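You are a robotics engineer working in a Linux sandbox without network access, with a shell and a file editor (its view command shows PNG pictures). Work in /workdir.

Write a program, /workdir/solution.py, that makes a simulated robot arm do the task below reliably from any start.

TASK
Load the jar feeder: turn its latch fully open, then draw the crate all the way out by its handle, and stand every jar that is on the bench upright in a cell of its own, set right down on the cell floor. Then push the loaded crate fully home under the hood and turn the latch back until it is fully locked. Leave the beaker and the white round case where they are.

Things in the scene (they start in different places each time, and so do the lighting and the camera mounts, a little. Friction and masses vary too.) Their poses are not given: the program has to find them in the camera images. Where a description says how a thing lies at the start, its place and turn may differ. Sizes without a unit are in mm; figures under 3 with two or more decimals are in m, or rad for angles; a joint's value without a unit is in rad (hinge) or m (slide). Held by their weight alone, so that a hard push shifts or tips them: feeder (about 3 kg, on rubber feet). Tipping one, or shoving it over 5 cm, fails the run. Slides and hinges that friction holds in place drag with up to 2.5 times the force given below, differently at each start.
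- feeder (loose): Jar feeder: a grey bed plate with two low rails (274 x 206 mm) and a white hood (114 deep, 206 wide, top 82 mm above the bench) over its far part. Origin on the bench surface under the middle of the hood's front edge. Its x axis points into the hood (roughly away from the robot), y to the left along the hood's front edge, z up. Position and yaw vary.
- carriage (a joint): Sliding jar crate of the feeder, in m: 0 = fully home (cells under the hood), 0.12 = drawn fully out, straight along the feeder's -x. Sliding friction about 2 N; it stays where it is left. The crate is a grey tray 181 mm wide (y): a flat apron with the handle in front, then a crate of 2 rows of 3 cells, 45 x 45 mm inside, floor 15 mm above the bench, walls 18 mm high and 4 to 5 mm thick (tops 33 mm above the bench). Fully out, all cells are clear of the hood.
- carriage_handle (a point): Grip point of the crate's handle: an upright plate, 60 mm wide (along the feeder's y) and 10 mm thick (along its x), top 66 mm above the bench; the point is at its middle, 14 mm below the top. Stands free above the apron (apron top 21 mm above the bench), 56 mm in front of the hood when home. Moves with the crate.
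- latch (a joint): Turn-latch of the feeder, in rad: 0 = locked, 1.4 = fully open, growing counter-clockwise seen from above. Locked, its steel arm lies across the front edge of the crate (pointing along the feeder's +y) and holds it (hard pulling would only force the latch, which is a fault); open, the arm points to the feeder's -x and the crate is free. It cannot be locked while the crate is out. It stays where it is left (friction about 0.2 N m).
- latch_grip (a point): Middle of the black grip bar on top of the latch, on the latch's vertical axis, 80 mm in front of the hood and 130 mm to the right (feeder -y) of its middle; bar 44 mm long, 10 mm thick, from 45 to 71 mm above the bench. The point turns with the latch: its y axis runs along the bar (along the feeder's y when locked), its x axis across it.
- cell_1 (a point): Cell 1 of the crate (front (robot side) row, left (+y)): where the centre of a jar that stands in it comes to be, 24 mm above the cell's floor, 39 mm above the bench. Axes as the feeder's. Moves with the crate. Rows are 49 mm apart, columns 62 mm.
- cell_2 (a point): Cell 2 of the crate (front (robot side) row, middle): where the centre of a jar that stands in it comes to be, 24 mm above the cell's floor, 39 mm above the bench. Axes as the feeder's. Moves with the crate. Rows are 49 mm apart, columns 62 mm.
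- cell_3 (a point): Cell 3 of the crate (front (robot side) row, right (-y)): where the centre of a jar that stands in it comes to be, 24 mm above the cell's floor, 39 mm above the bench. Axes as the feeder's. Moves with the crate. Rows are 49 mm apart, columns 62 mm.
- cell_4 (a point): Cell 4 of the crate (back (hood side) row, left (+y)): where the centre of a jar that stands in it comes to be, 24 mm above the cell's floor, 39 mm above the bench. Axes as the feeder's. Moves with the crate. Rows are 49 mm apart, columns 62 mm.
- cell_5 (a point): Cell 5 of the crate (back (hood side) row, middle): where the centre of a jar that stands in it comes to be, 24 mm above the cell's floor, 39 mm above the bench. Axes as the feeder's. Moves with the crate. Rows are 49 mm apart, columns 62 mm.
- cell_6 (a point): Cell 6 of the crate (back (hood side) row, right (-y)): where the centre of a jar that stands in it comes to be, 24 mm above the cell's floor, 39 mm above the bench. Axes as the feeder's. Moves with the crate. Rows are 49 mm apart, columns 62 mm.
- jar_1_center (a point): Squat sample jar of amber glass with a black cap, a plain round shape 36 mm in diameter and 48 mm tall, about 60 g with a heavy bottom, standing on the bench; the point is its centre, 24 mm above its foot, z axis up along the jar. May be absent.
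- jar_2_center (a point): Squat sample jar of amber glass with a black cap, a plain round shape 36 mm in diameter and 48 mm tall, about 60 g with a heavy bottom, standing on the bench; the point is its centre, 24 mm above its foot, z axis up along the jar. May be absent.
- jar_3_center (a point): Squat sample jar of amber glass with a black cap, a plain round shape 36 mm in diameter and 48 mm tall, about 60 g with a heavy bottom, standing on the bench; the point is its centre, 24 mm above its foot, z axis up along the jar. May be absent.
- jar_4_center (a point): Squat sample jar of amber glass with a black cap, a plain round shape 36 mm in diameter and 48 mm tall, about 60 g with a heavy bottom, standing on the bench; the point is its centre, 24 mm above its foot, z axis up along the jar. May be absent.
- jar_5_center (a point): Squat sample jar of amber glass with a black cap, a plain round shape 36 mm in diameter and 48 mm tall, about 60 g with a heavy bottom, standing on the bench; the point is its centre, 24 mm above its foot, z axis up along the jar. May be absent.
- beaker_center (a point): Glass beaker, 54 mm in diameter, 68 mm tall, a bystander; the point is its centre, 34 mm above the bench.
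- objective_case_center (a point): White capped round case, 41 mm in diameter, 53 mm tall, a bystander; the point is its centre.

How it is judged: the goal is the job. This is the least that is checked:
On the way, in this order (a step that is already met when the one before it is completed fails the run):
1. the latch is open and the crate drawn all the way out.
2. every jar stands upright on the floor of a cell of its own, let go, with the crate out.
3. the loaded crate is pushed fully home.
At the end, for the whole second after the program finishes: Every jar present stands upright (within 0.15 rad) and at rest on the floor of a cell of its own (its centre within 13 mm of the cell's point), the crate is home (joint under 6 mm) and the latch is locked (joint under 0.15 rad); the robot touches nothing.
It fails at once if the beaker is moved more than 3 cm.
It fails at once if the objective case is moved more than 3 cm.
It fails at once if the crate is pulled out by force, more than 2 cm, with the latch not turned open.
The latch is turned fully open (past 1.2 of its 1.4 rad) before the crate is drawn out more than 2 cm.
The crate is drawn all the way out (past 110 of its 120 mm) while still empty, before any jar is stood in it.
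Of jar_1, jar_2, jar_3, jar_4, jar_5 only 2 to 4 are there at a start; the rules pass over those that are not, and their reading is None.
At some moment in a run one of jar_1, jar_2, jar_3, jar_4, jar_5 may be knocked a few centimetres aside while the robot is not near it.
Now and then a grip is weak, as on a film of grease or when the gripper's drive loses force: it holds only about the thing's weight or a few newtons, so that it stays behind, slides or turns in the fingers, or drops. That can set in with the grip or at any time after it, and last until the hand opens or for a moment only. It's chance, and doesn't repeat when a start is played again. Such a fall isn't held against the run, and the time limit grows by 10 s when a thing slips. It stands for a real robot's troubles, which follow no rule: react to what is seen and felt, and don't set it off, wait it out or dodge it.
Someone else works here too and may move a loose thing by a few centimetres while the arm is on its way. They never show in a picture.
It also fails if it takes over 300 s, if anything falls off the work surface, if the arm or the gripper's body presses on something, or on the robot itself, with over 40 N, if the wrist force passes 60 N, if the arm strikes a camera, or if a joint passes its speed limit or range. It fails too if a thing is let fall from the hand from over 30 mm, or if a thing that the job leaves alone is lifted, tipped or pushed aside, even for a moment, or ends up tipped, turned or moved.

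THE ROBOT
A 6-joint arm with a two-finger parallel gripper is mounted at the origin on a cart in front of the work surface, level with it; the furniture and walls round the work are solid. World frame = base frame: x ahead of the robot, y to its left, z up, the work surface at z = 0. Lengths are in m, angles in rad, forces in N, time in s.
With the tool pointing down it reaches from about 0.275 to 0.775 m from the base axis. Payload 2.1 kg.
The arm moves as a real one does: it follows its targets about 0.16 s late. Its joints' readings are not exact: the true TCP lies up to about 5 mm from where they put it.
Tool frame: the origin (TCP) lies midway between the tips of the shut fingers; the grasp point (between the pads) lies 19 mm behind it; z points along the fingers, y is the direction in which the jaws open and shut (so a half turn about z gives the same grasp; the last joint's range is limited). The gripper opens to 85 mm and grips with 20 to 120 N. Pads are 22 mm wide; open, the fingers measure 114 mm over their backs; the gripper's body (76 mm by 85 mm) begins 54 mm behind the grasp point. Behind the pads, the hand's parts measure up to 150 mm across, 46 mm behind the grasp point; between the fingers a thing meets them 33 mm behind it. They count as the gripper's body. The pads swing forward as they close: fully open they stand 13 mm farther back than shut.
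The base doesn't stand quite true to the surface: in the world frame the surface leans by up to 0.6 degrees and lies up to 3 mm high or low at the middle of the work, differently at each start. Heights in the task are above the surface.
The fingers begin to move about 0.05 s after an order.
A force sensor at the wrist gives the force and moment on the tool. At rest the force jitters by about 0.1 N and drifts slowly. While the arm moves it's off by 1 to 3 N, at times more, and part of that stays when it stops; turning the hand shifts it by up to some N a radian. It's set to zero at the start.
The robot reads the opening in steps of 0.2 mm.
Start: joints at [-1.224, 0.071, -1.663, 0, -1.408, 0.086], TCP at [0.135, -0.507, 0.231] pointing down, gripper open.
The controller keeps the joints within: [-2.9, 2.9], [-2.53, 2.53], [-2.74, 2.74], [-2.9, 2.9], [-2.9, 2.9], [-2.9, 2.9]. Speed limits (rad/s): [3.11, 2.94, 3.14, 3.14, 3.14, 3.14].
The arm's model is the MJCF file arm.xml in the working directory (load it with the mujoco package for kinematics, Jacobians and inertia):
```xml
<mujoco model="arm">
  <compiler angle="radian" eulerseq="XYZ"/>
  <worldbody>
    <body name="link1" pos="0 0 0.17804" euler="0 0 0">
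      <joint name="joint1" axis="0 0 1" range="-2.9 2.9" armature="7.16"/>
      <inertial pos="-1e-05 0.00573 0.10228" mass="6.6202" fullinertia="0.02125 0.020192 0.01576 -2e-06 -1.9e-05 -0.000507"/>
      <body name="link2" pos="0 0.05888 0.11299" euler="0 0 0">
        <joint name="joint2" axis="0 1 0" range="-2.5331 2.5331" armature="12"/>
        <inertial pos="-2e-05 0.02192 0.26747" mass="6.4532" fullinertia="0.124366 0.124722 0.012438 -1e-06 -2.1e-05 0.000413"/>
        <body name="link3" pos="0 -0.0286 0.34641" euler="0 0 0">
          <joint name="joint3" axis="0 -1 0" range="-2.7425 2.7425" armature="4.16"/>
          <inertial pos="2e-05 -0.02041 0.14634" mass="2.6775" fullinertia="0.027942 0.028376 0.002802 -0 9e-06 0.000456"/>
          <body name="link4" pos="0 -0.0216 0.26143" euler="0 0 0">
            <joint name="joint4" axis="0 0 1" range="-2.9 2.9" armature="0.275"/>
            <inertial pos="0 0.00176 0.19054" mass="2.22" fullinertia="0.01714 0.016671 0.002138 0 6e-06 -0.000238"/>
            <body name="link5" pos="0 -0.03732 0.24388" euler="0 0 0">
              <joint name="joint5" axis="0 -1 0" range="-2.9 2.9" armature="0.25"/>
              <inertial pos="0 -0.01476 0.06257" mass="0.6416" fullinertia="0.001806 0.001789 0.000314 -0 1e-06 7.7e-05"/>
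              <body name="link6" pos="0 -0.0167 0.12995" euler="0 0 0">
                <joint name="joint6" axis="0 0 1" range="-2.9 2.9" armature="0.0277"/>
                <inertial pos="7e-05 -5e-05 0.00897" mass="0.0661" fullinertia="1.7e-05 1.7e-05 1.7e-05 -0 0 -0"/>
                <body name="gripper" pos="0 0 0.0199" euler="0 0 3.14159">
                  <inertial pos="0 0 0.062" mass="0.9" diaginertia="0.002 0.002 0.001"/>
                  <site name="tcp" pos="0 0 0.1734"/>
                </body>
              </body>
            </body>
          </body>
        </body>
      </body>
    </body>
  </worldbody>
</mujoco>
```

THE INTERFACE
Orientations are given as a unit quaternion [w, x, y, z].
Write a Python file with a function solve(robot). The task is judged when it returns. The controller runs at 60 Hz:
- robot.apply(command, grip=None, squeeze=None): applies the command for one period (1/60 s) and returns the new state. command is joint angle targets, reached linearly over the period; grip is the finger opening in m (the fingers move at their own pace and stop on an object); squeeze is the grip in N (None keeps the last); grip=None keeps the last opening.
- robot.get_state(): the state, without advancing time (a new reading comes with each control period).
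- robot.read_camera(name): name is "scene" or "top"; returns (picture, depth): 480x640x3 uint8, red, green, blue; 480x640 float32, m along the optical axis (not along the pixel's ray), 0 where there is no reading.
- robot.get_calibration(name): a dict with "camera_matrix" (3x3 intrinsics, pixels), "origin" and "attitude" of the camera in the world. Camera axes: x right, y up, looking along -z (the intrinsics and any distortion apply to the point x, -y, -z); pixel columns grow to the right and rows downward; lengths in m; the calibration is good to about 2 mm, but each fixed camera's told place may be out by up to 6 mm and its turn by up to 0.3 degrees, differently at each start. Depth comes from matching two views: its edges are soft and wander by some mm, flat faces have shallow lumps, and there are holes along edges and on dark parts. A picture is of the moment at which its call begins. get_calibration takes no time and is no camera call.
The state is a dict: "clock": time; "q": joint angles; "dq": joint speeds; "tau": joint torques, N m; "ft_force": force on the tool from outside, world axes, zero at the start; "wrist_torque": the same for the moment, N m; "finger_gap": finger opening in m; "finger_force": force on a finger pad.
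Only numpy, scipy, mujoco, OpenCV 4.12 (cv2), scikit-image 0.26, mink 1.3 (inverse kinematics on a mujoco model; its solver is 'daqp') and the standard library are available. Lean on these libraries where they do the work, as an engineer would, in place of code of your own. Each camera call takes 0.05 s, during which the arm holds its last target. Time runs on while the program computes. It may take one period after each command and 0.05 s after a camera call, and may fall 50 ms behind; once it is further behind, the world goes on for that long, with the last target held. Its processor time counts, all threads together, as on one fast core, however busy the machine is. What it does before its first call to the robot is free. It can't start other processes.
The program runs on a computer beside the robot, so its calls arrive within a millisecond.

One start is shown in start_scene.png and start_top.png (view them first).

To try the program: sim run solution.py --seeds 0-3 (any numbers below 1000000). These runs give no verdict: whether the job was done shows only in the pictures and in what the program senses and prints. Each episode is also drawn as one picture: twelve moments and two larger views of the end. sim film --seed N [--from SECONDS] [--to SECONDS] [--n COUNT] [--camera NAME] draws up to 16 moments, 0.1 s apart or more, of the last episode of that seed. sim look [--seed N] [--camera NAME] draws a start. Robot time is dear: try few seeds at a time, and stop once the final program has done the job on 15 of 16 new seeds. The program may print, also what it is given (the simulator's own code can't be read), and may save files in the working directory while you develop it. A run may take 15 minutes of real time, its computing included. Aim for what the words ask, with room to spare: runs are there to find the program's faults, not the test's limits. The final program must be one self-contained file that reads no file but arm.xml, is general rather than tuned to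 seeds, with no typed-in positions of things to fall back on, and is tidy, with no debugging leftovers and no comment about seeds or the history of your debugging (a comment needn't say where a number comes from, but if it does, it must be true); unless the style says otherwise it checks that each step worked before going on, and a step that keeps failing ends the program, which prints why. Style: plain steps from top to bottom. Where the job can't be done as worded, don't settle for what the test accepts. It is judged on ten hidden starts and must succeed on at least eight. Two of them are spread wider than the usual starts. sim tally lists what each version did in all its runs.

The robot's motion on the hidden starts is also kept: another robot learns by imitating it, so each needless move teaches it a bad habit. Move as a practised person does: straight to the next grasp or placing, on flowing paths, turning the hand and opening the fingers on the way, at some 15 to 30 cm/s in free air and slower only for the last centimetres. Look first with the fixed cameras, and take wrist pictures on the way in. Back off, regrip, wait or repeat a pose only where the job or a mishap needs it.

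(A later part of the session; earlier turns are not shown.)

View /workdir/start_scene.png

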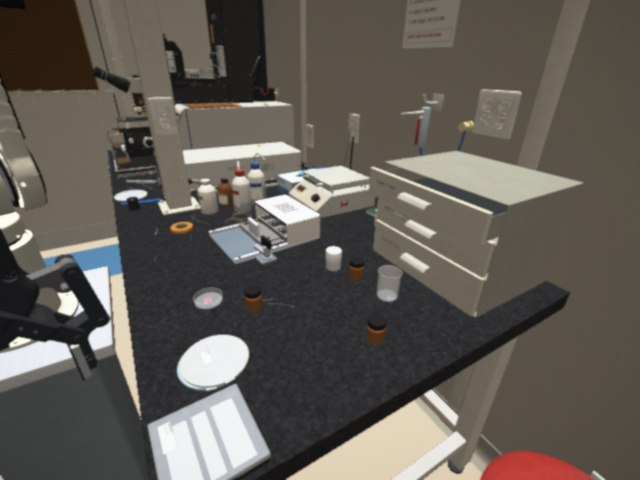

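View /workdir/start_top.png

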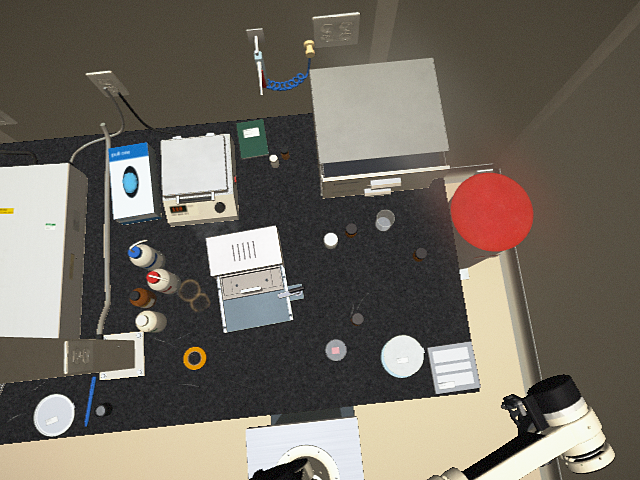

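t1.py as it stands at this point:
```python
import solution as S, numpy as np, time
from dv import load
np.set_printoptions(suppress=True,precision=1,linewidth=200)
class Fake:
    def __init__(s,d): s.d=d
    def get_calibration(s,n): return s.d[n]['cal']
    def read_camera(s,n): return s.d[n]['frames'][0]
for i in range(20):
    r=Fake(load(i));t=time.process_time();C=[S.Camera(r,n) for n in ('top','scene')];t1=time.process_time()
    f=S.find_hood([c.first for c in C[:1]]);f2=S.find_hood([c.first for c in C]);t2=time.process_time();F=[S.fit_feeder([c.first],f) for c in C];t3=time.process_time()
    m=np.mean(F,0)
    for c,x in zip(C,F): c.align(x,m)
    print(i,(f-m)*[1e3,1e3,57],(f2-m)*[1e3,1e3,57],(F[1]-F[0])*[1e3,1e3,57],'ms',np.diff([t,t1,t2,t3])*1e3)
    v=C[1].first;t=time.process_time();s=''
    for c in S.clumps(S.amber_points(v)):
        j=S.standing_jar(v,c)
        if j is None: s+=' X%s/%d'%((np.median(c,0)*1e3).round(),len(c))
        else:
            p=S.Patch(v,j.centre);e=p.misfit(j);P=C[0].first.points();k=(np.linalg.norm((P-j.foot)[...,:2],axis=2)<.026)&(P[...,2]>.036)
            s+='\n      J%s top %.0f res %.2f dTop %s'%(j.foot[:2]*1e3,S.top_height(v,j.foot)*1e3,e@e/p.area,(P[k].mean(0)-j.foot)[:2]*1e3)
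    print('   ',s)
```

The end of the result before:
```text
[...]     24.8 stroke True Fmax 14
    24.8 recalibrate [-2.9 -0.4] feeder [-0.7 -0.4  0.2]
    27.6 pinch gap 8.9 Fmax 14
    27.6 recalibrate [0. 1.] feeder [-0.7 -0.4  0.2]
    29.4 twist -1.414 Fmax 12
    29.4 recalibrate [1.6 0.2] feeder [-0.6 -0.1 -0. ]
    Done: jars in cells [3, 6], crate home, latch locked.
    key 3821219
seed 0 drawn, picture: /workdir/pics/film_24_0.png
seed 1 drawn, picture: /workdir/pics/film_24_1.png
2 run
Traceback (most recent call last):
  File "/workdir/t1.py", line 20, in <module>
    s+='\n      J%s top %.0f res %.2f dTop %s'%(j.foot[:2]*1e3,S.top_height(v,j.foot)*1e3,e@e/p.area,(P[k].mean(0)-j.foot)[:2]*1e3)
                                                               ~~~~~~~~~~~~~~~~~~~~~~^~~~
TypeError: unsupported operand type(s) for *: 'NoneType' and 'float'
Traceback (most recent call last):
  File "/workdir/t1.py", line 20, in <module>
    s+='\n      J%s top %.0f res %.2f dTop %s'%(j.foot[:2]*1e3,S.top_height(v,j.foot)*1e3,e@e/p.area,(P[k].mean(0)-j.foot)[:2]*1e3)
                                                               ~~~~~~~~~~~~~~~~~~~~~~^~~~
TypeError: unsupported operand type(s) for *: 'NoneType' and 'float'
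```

```bash
cd /workdir; cat > lg.py <<'E'
import pickle,sys,numpy as np
np.set_printoptions(suppress=True,precision=1,linewidth=200)
d=pickle.load(open('data/run_%s.pkl'%sys.argv[1],'rb'))
for a in sys.argv[2:]:
  t0,t1,k=map(float,a.split(':'))
  for l in [l for l in d['log'] if t0<=l['clock']<=t1][::int(k)]:
    print(l['tag'],'%.2f'%l['clock'],l['cmd']*1e3,(l['p']-l['cmd'])*1e3,'g',l['g'] and round(l['g']*1e3,1),'%.1f %.1f'%(l['finger_gap']*1e3,l['finger_force']),l['ft_force'],'%.2f'%l['wrist_torque'][2])
  print()
E
python lg.py 3821219 3.1:4.1:3 9.5:10.3:2 12.4:13.2:3 15.0:16.1:2 24.3:24.9:2; sed -i 's/S.top_height(v,j.foot)\*1e3/(S.top_height(v,j.foot) or -1)*1e3/' t1.py; python t1.py | grep  "J\[" | grep -E "top -|res 0.[1-9]";python t1.py | grep -c "J\["
```

View /workdir/pics/film_24_0.png

```text
pinch 3.10 [498.7 -49.8  54. ] [ 0.2 -0.4  0.9] g 32.0 34.4 0.0 [-0.1  0.1  0.2] -0.00
pinch 3.15 [498.7 -49.8  54. ] [ 0.3 -0.3  0.9] g 30.0 32.2 0.0 [0.1 0.1 0.2] 0.00
pinch 3.20 [498.7 -49.8  54. ] [ 0.4 -0.2  0.8] g 28.0 30.2 0.0 [0.1 0.1 0.1] 0.01
pinch 3.25 [498.7 -49.8  54. ] [ 0.3 -0.2  0.7] g 26.0 28.2 0.0 [0.2 0.2 0. ] 0.00
pinch 3.30 [498.7 -49.8  54. ] [ 0.3 -0.1  0.6] g 24.0 26.2 0.0 [-0.1 -0.   0.1] -0.00
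pinch 3.35 [498.7 -49.8  54. ] [ 0.2 -0.1  0.4] g 22.0 24.3 0.0 [-0.1 -0.1  0.2] 0.00
pinch 3.40 [498.7 -49.8  54. ] [ 0.2 -0.1  0.3] g 20.0 22.3 0.0 [-0.   0.1  0.3] 0.00
pinch 3.45 [498.7 -49.8  54. ] [ 0.1 -0.   0.2] g 18.0 20.3 0.0 [-0.1  0.2  0.2] -0.01
pinch 3.50 [498.7 -49.8  54. ] [ 0.1 -0.   0.2] g 16.0 18.3 0.0 [-0.   0.2  0.1] -0.01
pinch 3.55 [498.7 -49.8  54. ] [ 0.1 -0.   0.1] g 14.0 16.3 1.9 [4.  1.  0.4] 0.04
pinch 3.60 [499.3 -49.7  54. ] [ 0.3 -0.   0.1] g None 14.3 4.0 [8.3 1.6 0.5] 0.08
pinch 3.65 [501.5 -49.4  54. ] [-2.  -0.3  0.1] g None 16.3 0.5 [ 0.8 -0.1  0.5] 0.01
pinch 3.70 [502.8 -49.2  54. ] [-3.6 -0.5 -0.1] g None 16.3 0.1 [ 0.1 -0.   0.1] 0.00
pinch 3.75 [502.9 -49.2  54. ] [-3.4 -0.4 -0.2] g None 16.3 0.0 [ 0.1  0.1 -0.1] 0.00
pinch 3.80 [502.9 -49.2  54. ] [-2.2 -0.2 -0.3] g None 16.3 0.0 [ 0.3  0.1 -0. ] -0.00
pinch 3.85 [502.9 -49.2  54. ] [-1.2 -0.1 -0.4] g None 16.3 0.0 [ 0.2  0.3 -0.2] -0.00
pinch 3.90 [502.9 -49.2  54. ] [-0.7 -0.  -0.6] g 0.0 16.3 0.0 [-0.1  0.1 -0. ] 0.00
pinch 3.95 [502.9 -49.2  54. ] [-0.6  0.  -0.7] g 0.0 10.5 13.3 [-11.5  -1.8   5.4] 0.27
pinch 4.00 [502.9 -49.2  54. ] [-1.1 -0.  -0.6] g 0.0 8.9 51.5 [-4.1 -1.8  1.5] 0.34
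twist 4.05 [498.7 -49.8  53.5] [0.5 0.2 0. ] g None 8.9 51.5 [-4.3 -1.8  1.6] 0.34
twist 4.10 [498.7 -49.8  53.5] [0.5 0.2 0. ] g None 8.9 51.5 [-4.4 -1.8  1.3] 0.34

stroke 9.50 [387.2  64.8  45.6] [9.1 1.5 0.6] g None 9.2 34.4 [ 4.7 -0.7 -3.1] 0.22
stroke 9.53 [386.9  64.7  45.5] [7.1 1.2 0.7] g None 9.2 34.5 [ 4.4 -0.2 -2.5] 0.23
stroke 9.57 [386.6  64.7  45.5] [5.5 1.  0.7] g None 9.2 34.6 [ 4.6  0.2 -1.4] 0.21
stroke 9.60 [386.3  64.6  45.4] [4.4 0.8 0.7] g None 9.2 34.8 [4.4 0.8 0.1] 0.21
stroke 9.63 [386.   64.6  45.4] [3.7 0.7 0.8] g None 9.2 35.1 [4.5 0.9 2.1] 0.23
stroke 9.67 [385.7  64.5  45.5] [3.3 0.6 0.7] g None 9.2 35.5 [4.8 1.3 4.5] 0.23
stroke 9.70 [385.4  64.5  45.5] [3.2 0.6 0.6] g None 9.2 35.8 [4.8 1.7 6.9] 0.23
stroke 9.73 [385.1  64.5  45.6] [3.  0.6 0.5] g None 9.2 36.0 [4.7 2.  8.5] 0.23
stroke 9.77 [384.8  64.4  45.7] [3.  0.5 0.3] g None 9.2 36.1 [4.7 2.  8.9] 0.23
stroke 9.80 [384.5  64.4  45.9] [3.  0.5 0.2] g None 9.2 36.0 [4.6 1.8 8.7] 0.23
stroke 9.83 [384.2  64.4  46. ] [2.9 0.5 0.1] g None 9.2 35.9 [4.8 1.8 7.8] 0.23
stroke 9.87 [383.9  64.4  46.2] [ 2.9  0.5 -0.1] g None 9.2 35.8 [4.8 1.7 6.9] 0.23
stroke 9.90 [383.6  64.3  46.3] [ 2.8  0.4 -0.1] g None 9.2 35.7 [4.6 1.4 5.7] 0.23
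stroke 9.93 [383.3  64.3  46.4] [ 2.7  0.4 -0.2] g None 9.2 35.5 [4.8 1.5 4.6] 0.23
stroke 9.97 [383.   64.3  46.4] [ 2.5  0.4 -0.3] g None 9.2 35.4 [4.7 1.2 3.3] 0.23
stroke 10.00 [382.7  64.2  46.5] [ 2.4  0.4 -0.3] g None 9.2 34.7 [11.7  1.4 -2.2] 0.23
stroke 10.03 [382.4  64.2  46.5] [ 2.7  0.4 -0.3] g None 9.2 34.1 [13.6  0.2 -6.9] 0.22
 10.07 [385.1  64.6  46.2] [-0.1  0.   0. ] g 28.0 9.2 34.1 [11.9  1.6 -6.2] 0.23
pick_jar 10.20 [383.1  64.3  46.5] [-1.7 -0.3 -0.5] g None 22.6 0.0 [0.3 0.  0.2] 0.01
pick_jar 10.23 [383.1  64.3  47.4] [-1.8 -0.3 -1.6] g None 27.0 0.0 [ 0.2 -0.   0.2] 0.00
pick_jar 10.27 [383.1  64.3  49.4] [-1.8 -0.3 -3.7] g None 27.9 0.0 [ 0.3 -0.  -0.2] 0.00
pick_jar 10.30 [383.1  64.3  52.4] [-1.8 -0.3 -6.8] g None 28.1 0.0 [ 0.3 -0.1 -0.1] 0.00

pick_jar 12.40 [ 540.7 -281.1   27.7] [-0.1  1.  14.5] g 62.0 62.1 0.0 [0.3 0.4 0.1] 0.01
pick_jar 12.45 [ 540.7 -281.1   27. ] [-0.2  0.9  9.7] g 62.0 62.1 0.0 [ 0.3  0.8 -0.1] 0.01
pick_jar 12.50 [ 540.7 -281.1   27. ] [-0.1  0.8  5.6] g None 62.1 0.0 [-0.1  0.8  0.1] 0.02
pick_jar 12.55 [ 540.7 -281.1   27. ] [-0.1  0.7  2.9] g 0.0 62.1 0.0 [0.4 0.8 0.1] 0.01
pick_jar 12.60 [ 540.7 -281.1   27. ] [-0.1  0.5  1.5] g 0.0 56.1 0.0 [ 0.1  0.8 -0. ] 0.02
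pick_jar 12.65 [ 540.7 -281.1   27. ] [0.1 0.3 1. ] g 0.0 48.9 0.0 [0.2 0.9 0.2] 0.02
pick_jar 12.70 [ 540.7 -281.1   27. ] [0.3 0.2 1. ] g 0.0 41.3 0.0 [0.1 0.8 0.3] 0.01
pick_jar 12.75 [ 540.7 -281.1   27. ] [ 0.4 -0.   1. ] g 0.0 34.9 29.4 [0.5 1.3 6.4] 0.01
pick_jar 12.80 [ 540.7 -281.1   27. ] [ 0.6 -0.1  1.2] g 0.0 34.9 30.5 [ 0.1  2.6 11.8] 0.01
place_jar 12.85 [ 540.7 -281.1   27.5] [ 0.6 -0.1  0.7] g None 34.9 30.5 [ 0.1  2.6 11.9] 0.00
place_jar 12.90 [ 540.7 -281.1   30.1] [ 0.6 -0.1 -2. ] g None 34.9 30.5 [ 0.1  2.5 11.7] 0.01
place_jar 12.95 [ 540.7 -281.1   35. ] [ 0.6 -0.1 -6.8] g None 34.9 29.7 [0.6 0.9 1.1] 0.02
place_jar 13.00 [ 540.7 -281.1   42.1] [  0.3  -0.  -13.6] g None 34.9 30.0 [ 0.3  0.2 -0.9] 0.01
place_jar 13.05 [ 540.7 -281.1   51.5] [ -0.8   0.4 -21.5] g None 34.9 29.9 [-0.3  1.  -1.6] 0.02
place_jar 13.10 [ 540.7 -281.1   63.1] [ -1.5   0.6 -29.3] g None 34.9 30.0 [-0.3  1.2 -1.7] 0.00
place_jar 13.15 [ 540.7 -281.1   76.6] [ -1.5   0.6 -36.1] g None 34.9 30.0 [-0.   1.3 -1.3] 0.01
place_jar 13.20 [ 540.7 -281.1   88.5] [ -1.2   0.5 -38.7] g None 34.9 30.0 [ 0.1  0.8 -0.8] 0.01

place_jar 15.00 [474.9  15.4  54.3] [-0.2 -1.1 11. ] g None 34.9 30.0 [ 0.4  0.2 -0.5] 0.00
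place_jar 15.03 [474.9  15.4  52.3] [-0.1 -1.  10.5] g None 34.9 30.0 [ 0.3  0.2 -0.7] 0.01
place_jar 15.07 [474.9  15.4  50.3] [ 0.1 -0.9 10.3] g None 34.9 30.0 [ 0.3  0.6 -0.3] 0.01
place_jar 15.10 [474.9  15.4  48.3] [ 0.2 -0.7 10.3] g None 34.9 30.0 [ 0.1  0.2 -0.3] 0.01
place_jar 15.13 [474.9  15.4  46.7] [ 0.4 -0.6 10. ] g None 34.9 30.0 [ 0.2  0.5 -0.4] 0.02
place_jar 15.17 [474.9  15.4  46. ] [ 0.5 -0.5  8.8] g None 34.9 30.0 [ 0.1  0.5 -0.6] 0.01
place_jar 15.20 [474.9  15.4  45.3] [ 0.5 -0.4  7.5] g None 34.9 30.0 [ 0.2  0.4 -1.1] 0.01
place_jar 15.23 [474.9  15.4  44.7] [ 0.4 -0.4  6.1] g None 34.9 30.0 [ 0.   0.8 -0.9] 0.01
place_jar 15.27 [474.9  15.4  44.4] [ 0.2 -0.3  4.8] g None 34.9 30.0 [ 0.   1.1 -0.8] 0.02
place_jar 15.30 [474.9  15.4  44.2] [ 0.1 -0.3  3.5] g None 34.9 30.0 [-0.   0.9 -1. ] 0.01
place_jar 15.33 [474.9  15.4  43.9] [-0.  -0.2  2.7] g None 34.9 30.0 [ 0.2  0.5 -0.9] 0.01
place_jar 15.37 [474.9  15.4  43.5] [-0.1 -0.2  2.4] g None 34.9 30.0 [ 0.4  0.4 -0.6] 0.01
place_jar 15.40 [474.9  15.4  42.9] [-0.  -0.1  2.3] g None 34.9 30.0 [ 0.4  0.6 -0.5] 0.01
place_jar 15.43 [474.9  15.4  42.4] [ 0.  -0.1  2.5] g None 34.9 30.0 [ 0.2  0.5 -0.2] 0.01
place_jar 15.47 [474.9  15.4  41.9] [ 0.2 -0.1  2.6] g None 34.9 30.0 [ 0.3  0.5 -0.4] 0.01
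place_jar 15.50 [474.9  15.4  41.3] [ 0.2 -0.1  2.8] g None 34.9 30.0 [ 0.4  0.6 -0.5] 0.02
place_jar 15.53 [474.9  15.4  40.8] [ 0.3 -0.   2.9] g None 34.9 30.0 [ 0.2  0.7 -0.5] 0.01
place_jar 15.57 [474.9  15.4  40.3] [ 0.3 -0.   3. ] g None 34.9 30.0 [ 0.1  0.7 -0.6] 0.01
place_jar 15.60 [474.9  15.4  39.7] [0.3 0.  3. ] g None 34.9 30.0 [ 0.1  0.5 -0.6] 0.01
place_jar 15.63 [474.9  15.4  39.2] [0.3 0.  2.9] g None 34.9 30.4 [-0.7  0.5  3.5] 0.01
place_jar 15.67 [475.2  15.4  41.7] [0. 0. 0.] g None 34.9 32.2 [-2.4  0.3 23.5] 0.01
place_jar 15.70 [475.2  15.4  41.7] [ 0.  -0.  -0.2] g 50.0 34.9 32.5 [-4.6 -0.1 27. ] 0.03
place_jar 15.73 [475.2  15.4  41.7] [ 0.1  0.  -0.1] g 50.0 36.4 0.0 [1.8 1.  0.5] 0.01
place_jar 15.77 [475.2  15.4  41.7] [ 0.2  0.1 -0.3] g 50.0 40.9 0.0 [0.6 1.  0.5] 0.01
pick_jar 15.80 [475.2  15.4  42. ] [ 0.2  0.  -0.7] g None 45.8 0.0 [0.3 0.8 0.3] 0.02
pick_jar 15.83 [475.2  15.4  42.8] [ 0.2  0.  -1.6] g None 49.4 0.0 [0.2 0.7 0.2] 0.00
pick_jar 15.87 [475.2  15.4  44.8] [ 0.2  0.1 -3.6] g None 50.0 0.0 [ 0.2  0.6 -0. ] 0.01
pick_jar 15.90 [475.2  15.4  47.8] [ 0.1  0.  -6.6] g None 50.0 0.0 [ 0.3  0.7 -0.4] 0.01
pick_jar 15.93 [475.2  15.4  51.8] [ -0.3  -0.  -10.4] g None 50.0 0.0 [ 0.3  0.8 -0.3] 0.01
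pick_jar 15.97 [475.2  15.4  56.8] [ -0.8  -0.1 -14.9] g None 50.0 0.0 [ 0.   0.5 -0.5] 0.01
pick_jar 16.00 [475.2  15.4  62.8] [ -1.4  -0.1 -19.7] g None 50.0 0.0 [ 0.2  0.2 -0.8] 0.01
pick_jar 16.03 [475.2  14.9  69.3] [ -1.8   0.3 -23.9] g None 50.0 0.0 [-0.3  0.4 -1.1] 0.01
pick_jar 16.07 [475.4  13.6  74.9] [ -2.1   1.7 -26.3] g None 50.0 0.0 [-0.3  0.3 -1.7] 0.01
pick_jar 16.10 [475.7  11.3  80. ] [ -2.2   4.  -27.1] g None 50.0 0.0 [-0.5  0.4 -1.1] 0.01

stroke 24.30 [500.5  81.6  46.9] [-11.1  -1.1  -1.1] g None 9.2 37.6 [-4.7 -0.1  5.5] 0.20
stroke 24.33 [500.9  81.6  46.9] [-8.7 -0.8 -1.2] g None 9.2 37.5 [-4.8 -0.4  4.9] 0.20
stroke 24.37 [501.2  81.7  47. ] [-6.8 -0.5 -1.3] g None 9.2 37.4 [-4.8  0.3  3.9] 0.21
stroke 24.40 [501.5  81.7  47.1] [-5.4 -0.3 -1.3] g None 9.2 37.2 [-4.8  0.8  2.2] 0.21
stroke 24.43 [501.8  81.7  47.1] [-4.4 -0.1 -1.3] g None 9.2 36.8 [-5.1  1.4 -0.1] 0.20
stroke 24.47 [502.1  81.8  47.1] [-3.8 -0.1 -1.3] g None 9.2 36.5 [-5.2  2.1 -2.8] 0.21
stroke 24.50 [502.4  81.9  47.1] [-3.5 -0.1 -1.2] g None 9.2 36.1 [-5.1  2.1 -5.7] 0.20
stroke 24.53 [502.7  82.   47. ] [-3.4 -0.1 -1.1] g None 9.2 35.8 [-5.5  2.2 -8.3] 0.20
stroke 24.57 [503.   82.   46.9] [-3.4 -0.1 -1. ] g None 9.2 35.5 [ -5.6   2.2 -10.1] 0.21
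stroke 24.60 [503.2  82.1  46.7] [-3.3 -0.1 -0.8] g None 9.2 35.4 [ -5.7   2.2 -10.1] 0.21
stroke 24.63 [503.5  82.2  46.5] [-3.3 -0.2 -0.7] g None 9.2 35.4 [-5.6  2.1 -9.5] 0.21
stroke 24.67 [503.8  82.3  46.4] [-3.2 -0.2 -0.5] g None 9.2 35.6 [-5.5  1.6 -8.6] 0.21
stroke 24.70 [504.1  82.3  46.2] [-3.1 -0.2 -0.4] g None 9.2 35.8 [-5.4  1.3 -7.6] 0.20
stroke 24.73 [504.4  82.4  46.1] [-3.  -0.2 -0.2] g None 9.2 36.2 [-9.8  0.9 -4.6] 0.23
stroke 24.77 [504.7  82.5  46. ] [-3.3 -0.3 -0.1] g None 9.2 36.7 [-11.7   1.2  -1.1] 0.22
stroke 24.80 [501.4  82.2  45.8] [0. 0. 0.] g None 9.2 37.2 [-14.2   0.9   2.1] 0.22

      J[362.8 284. ] top -1000 res 0.37 dTop [nan nan] X[553. 399.   8.]/20
      J[352.  275.1] top -1000 res 0.24 dTop [nan nan] X[370. 310.   7.]/66 X[553. 402.   9.]/41 X[558. 340.  72.]/16
      J[373.6 278. ] top -1000 res 0.26 dTop [nan nan]
      J[350.6 278. ] top -1000 res 0.27 dTop [nan nan] X[366. 312.   8.]/42
      J[614.9 -96.8] top 46 res 0.10 dTop [-2.7  1.7] X[545. 406.  65.]/128 X[356. 264.   9.]/79 X[371. 310.  11.]/34 X[555. 401.  18.]/15
      J[364.4 285.6] top -1000 res 0.33 dTop [nan nan]
61
/workdir/t1.py:20: RuntimeWarning: Mean of empty slice.
  s+='\n      J%s top %.0f res %.2f dTop %s'%(j.foot[:2]*1e3,(S.top_height(v,j.foot) or -1)*1e3,e@e/p.area,(P[k].mean(0)-j.foot)[:2]*1e3)
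numpy/_core/_methods.py:136: RuntimeWarning: invalid value encountered in divide
  ret = um.true_divide(
/workdir/t1.py:20: RuntimeWarning: Mean of empty slice.
  s+='\n      J%s top %.0f res %.2f dTop %s'%(j.foot[:2]*1e3,(S.top_height(v,j.foot) or -1)*1e3,e@e/p.area,(P[k].mean(0)-j.foot)[:2]*1e3)
numpy/_core/_methods.py:136: RuntimeWarning: invalid value encountered in divide
  ret = um.true_divide(
```

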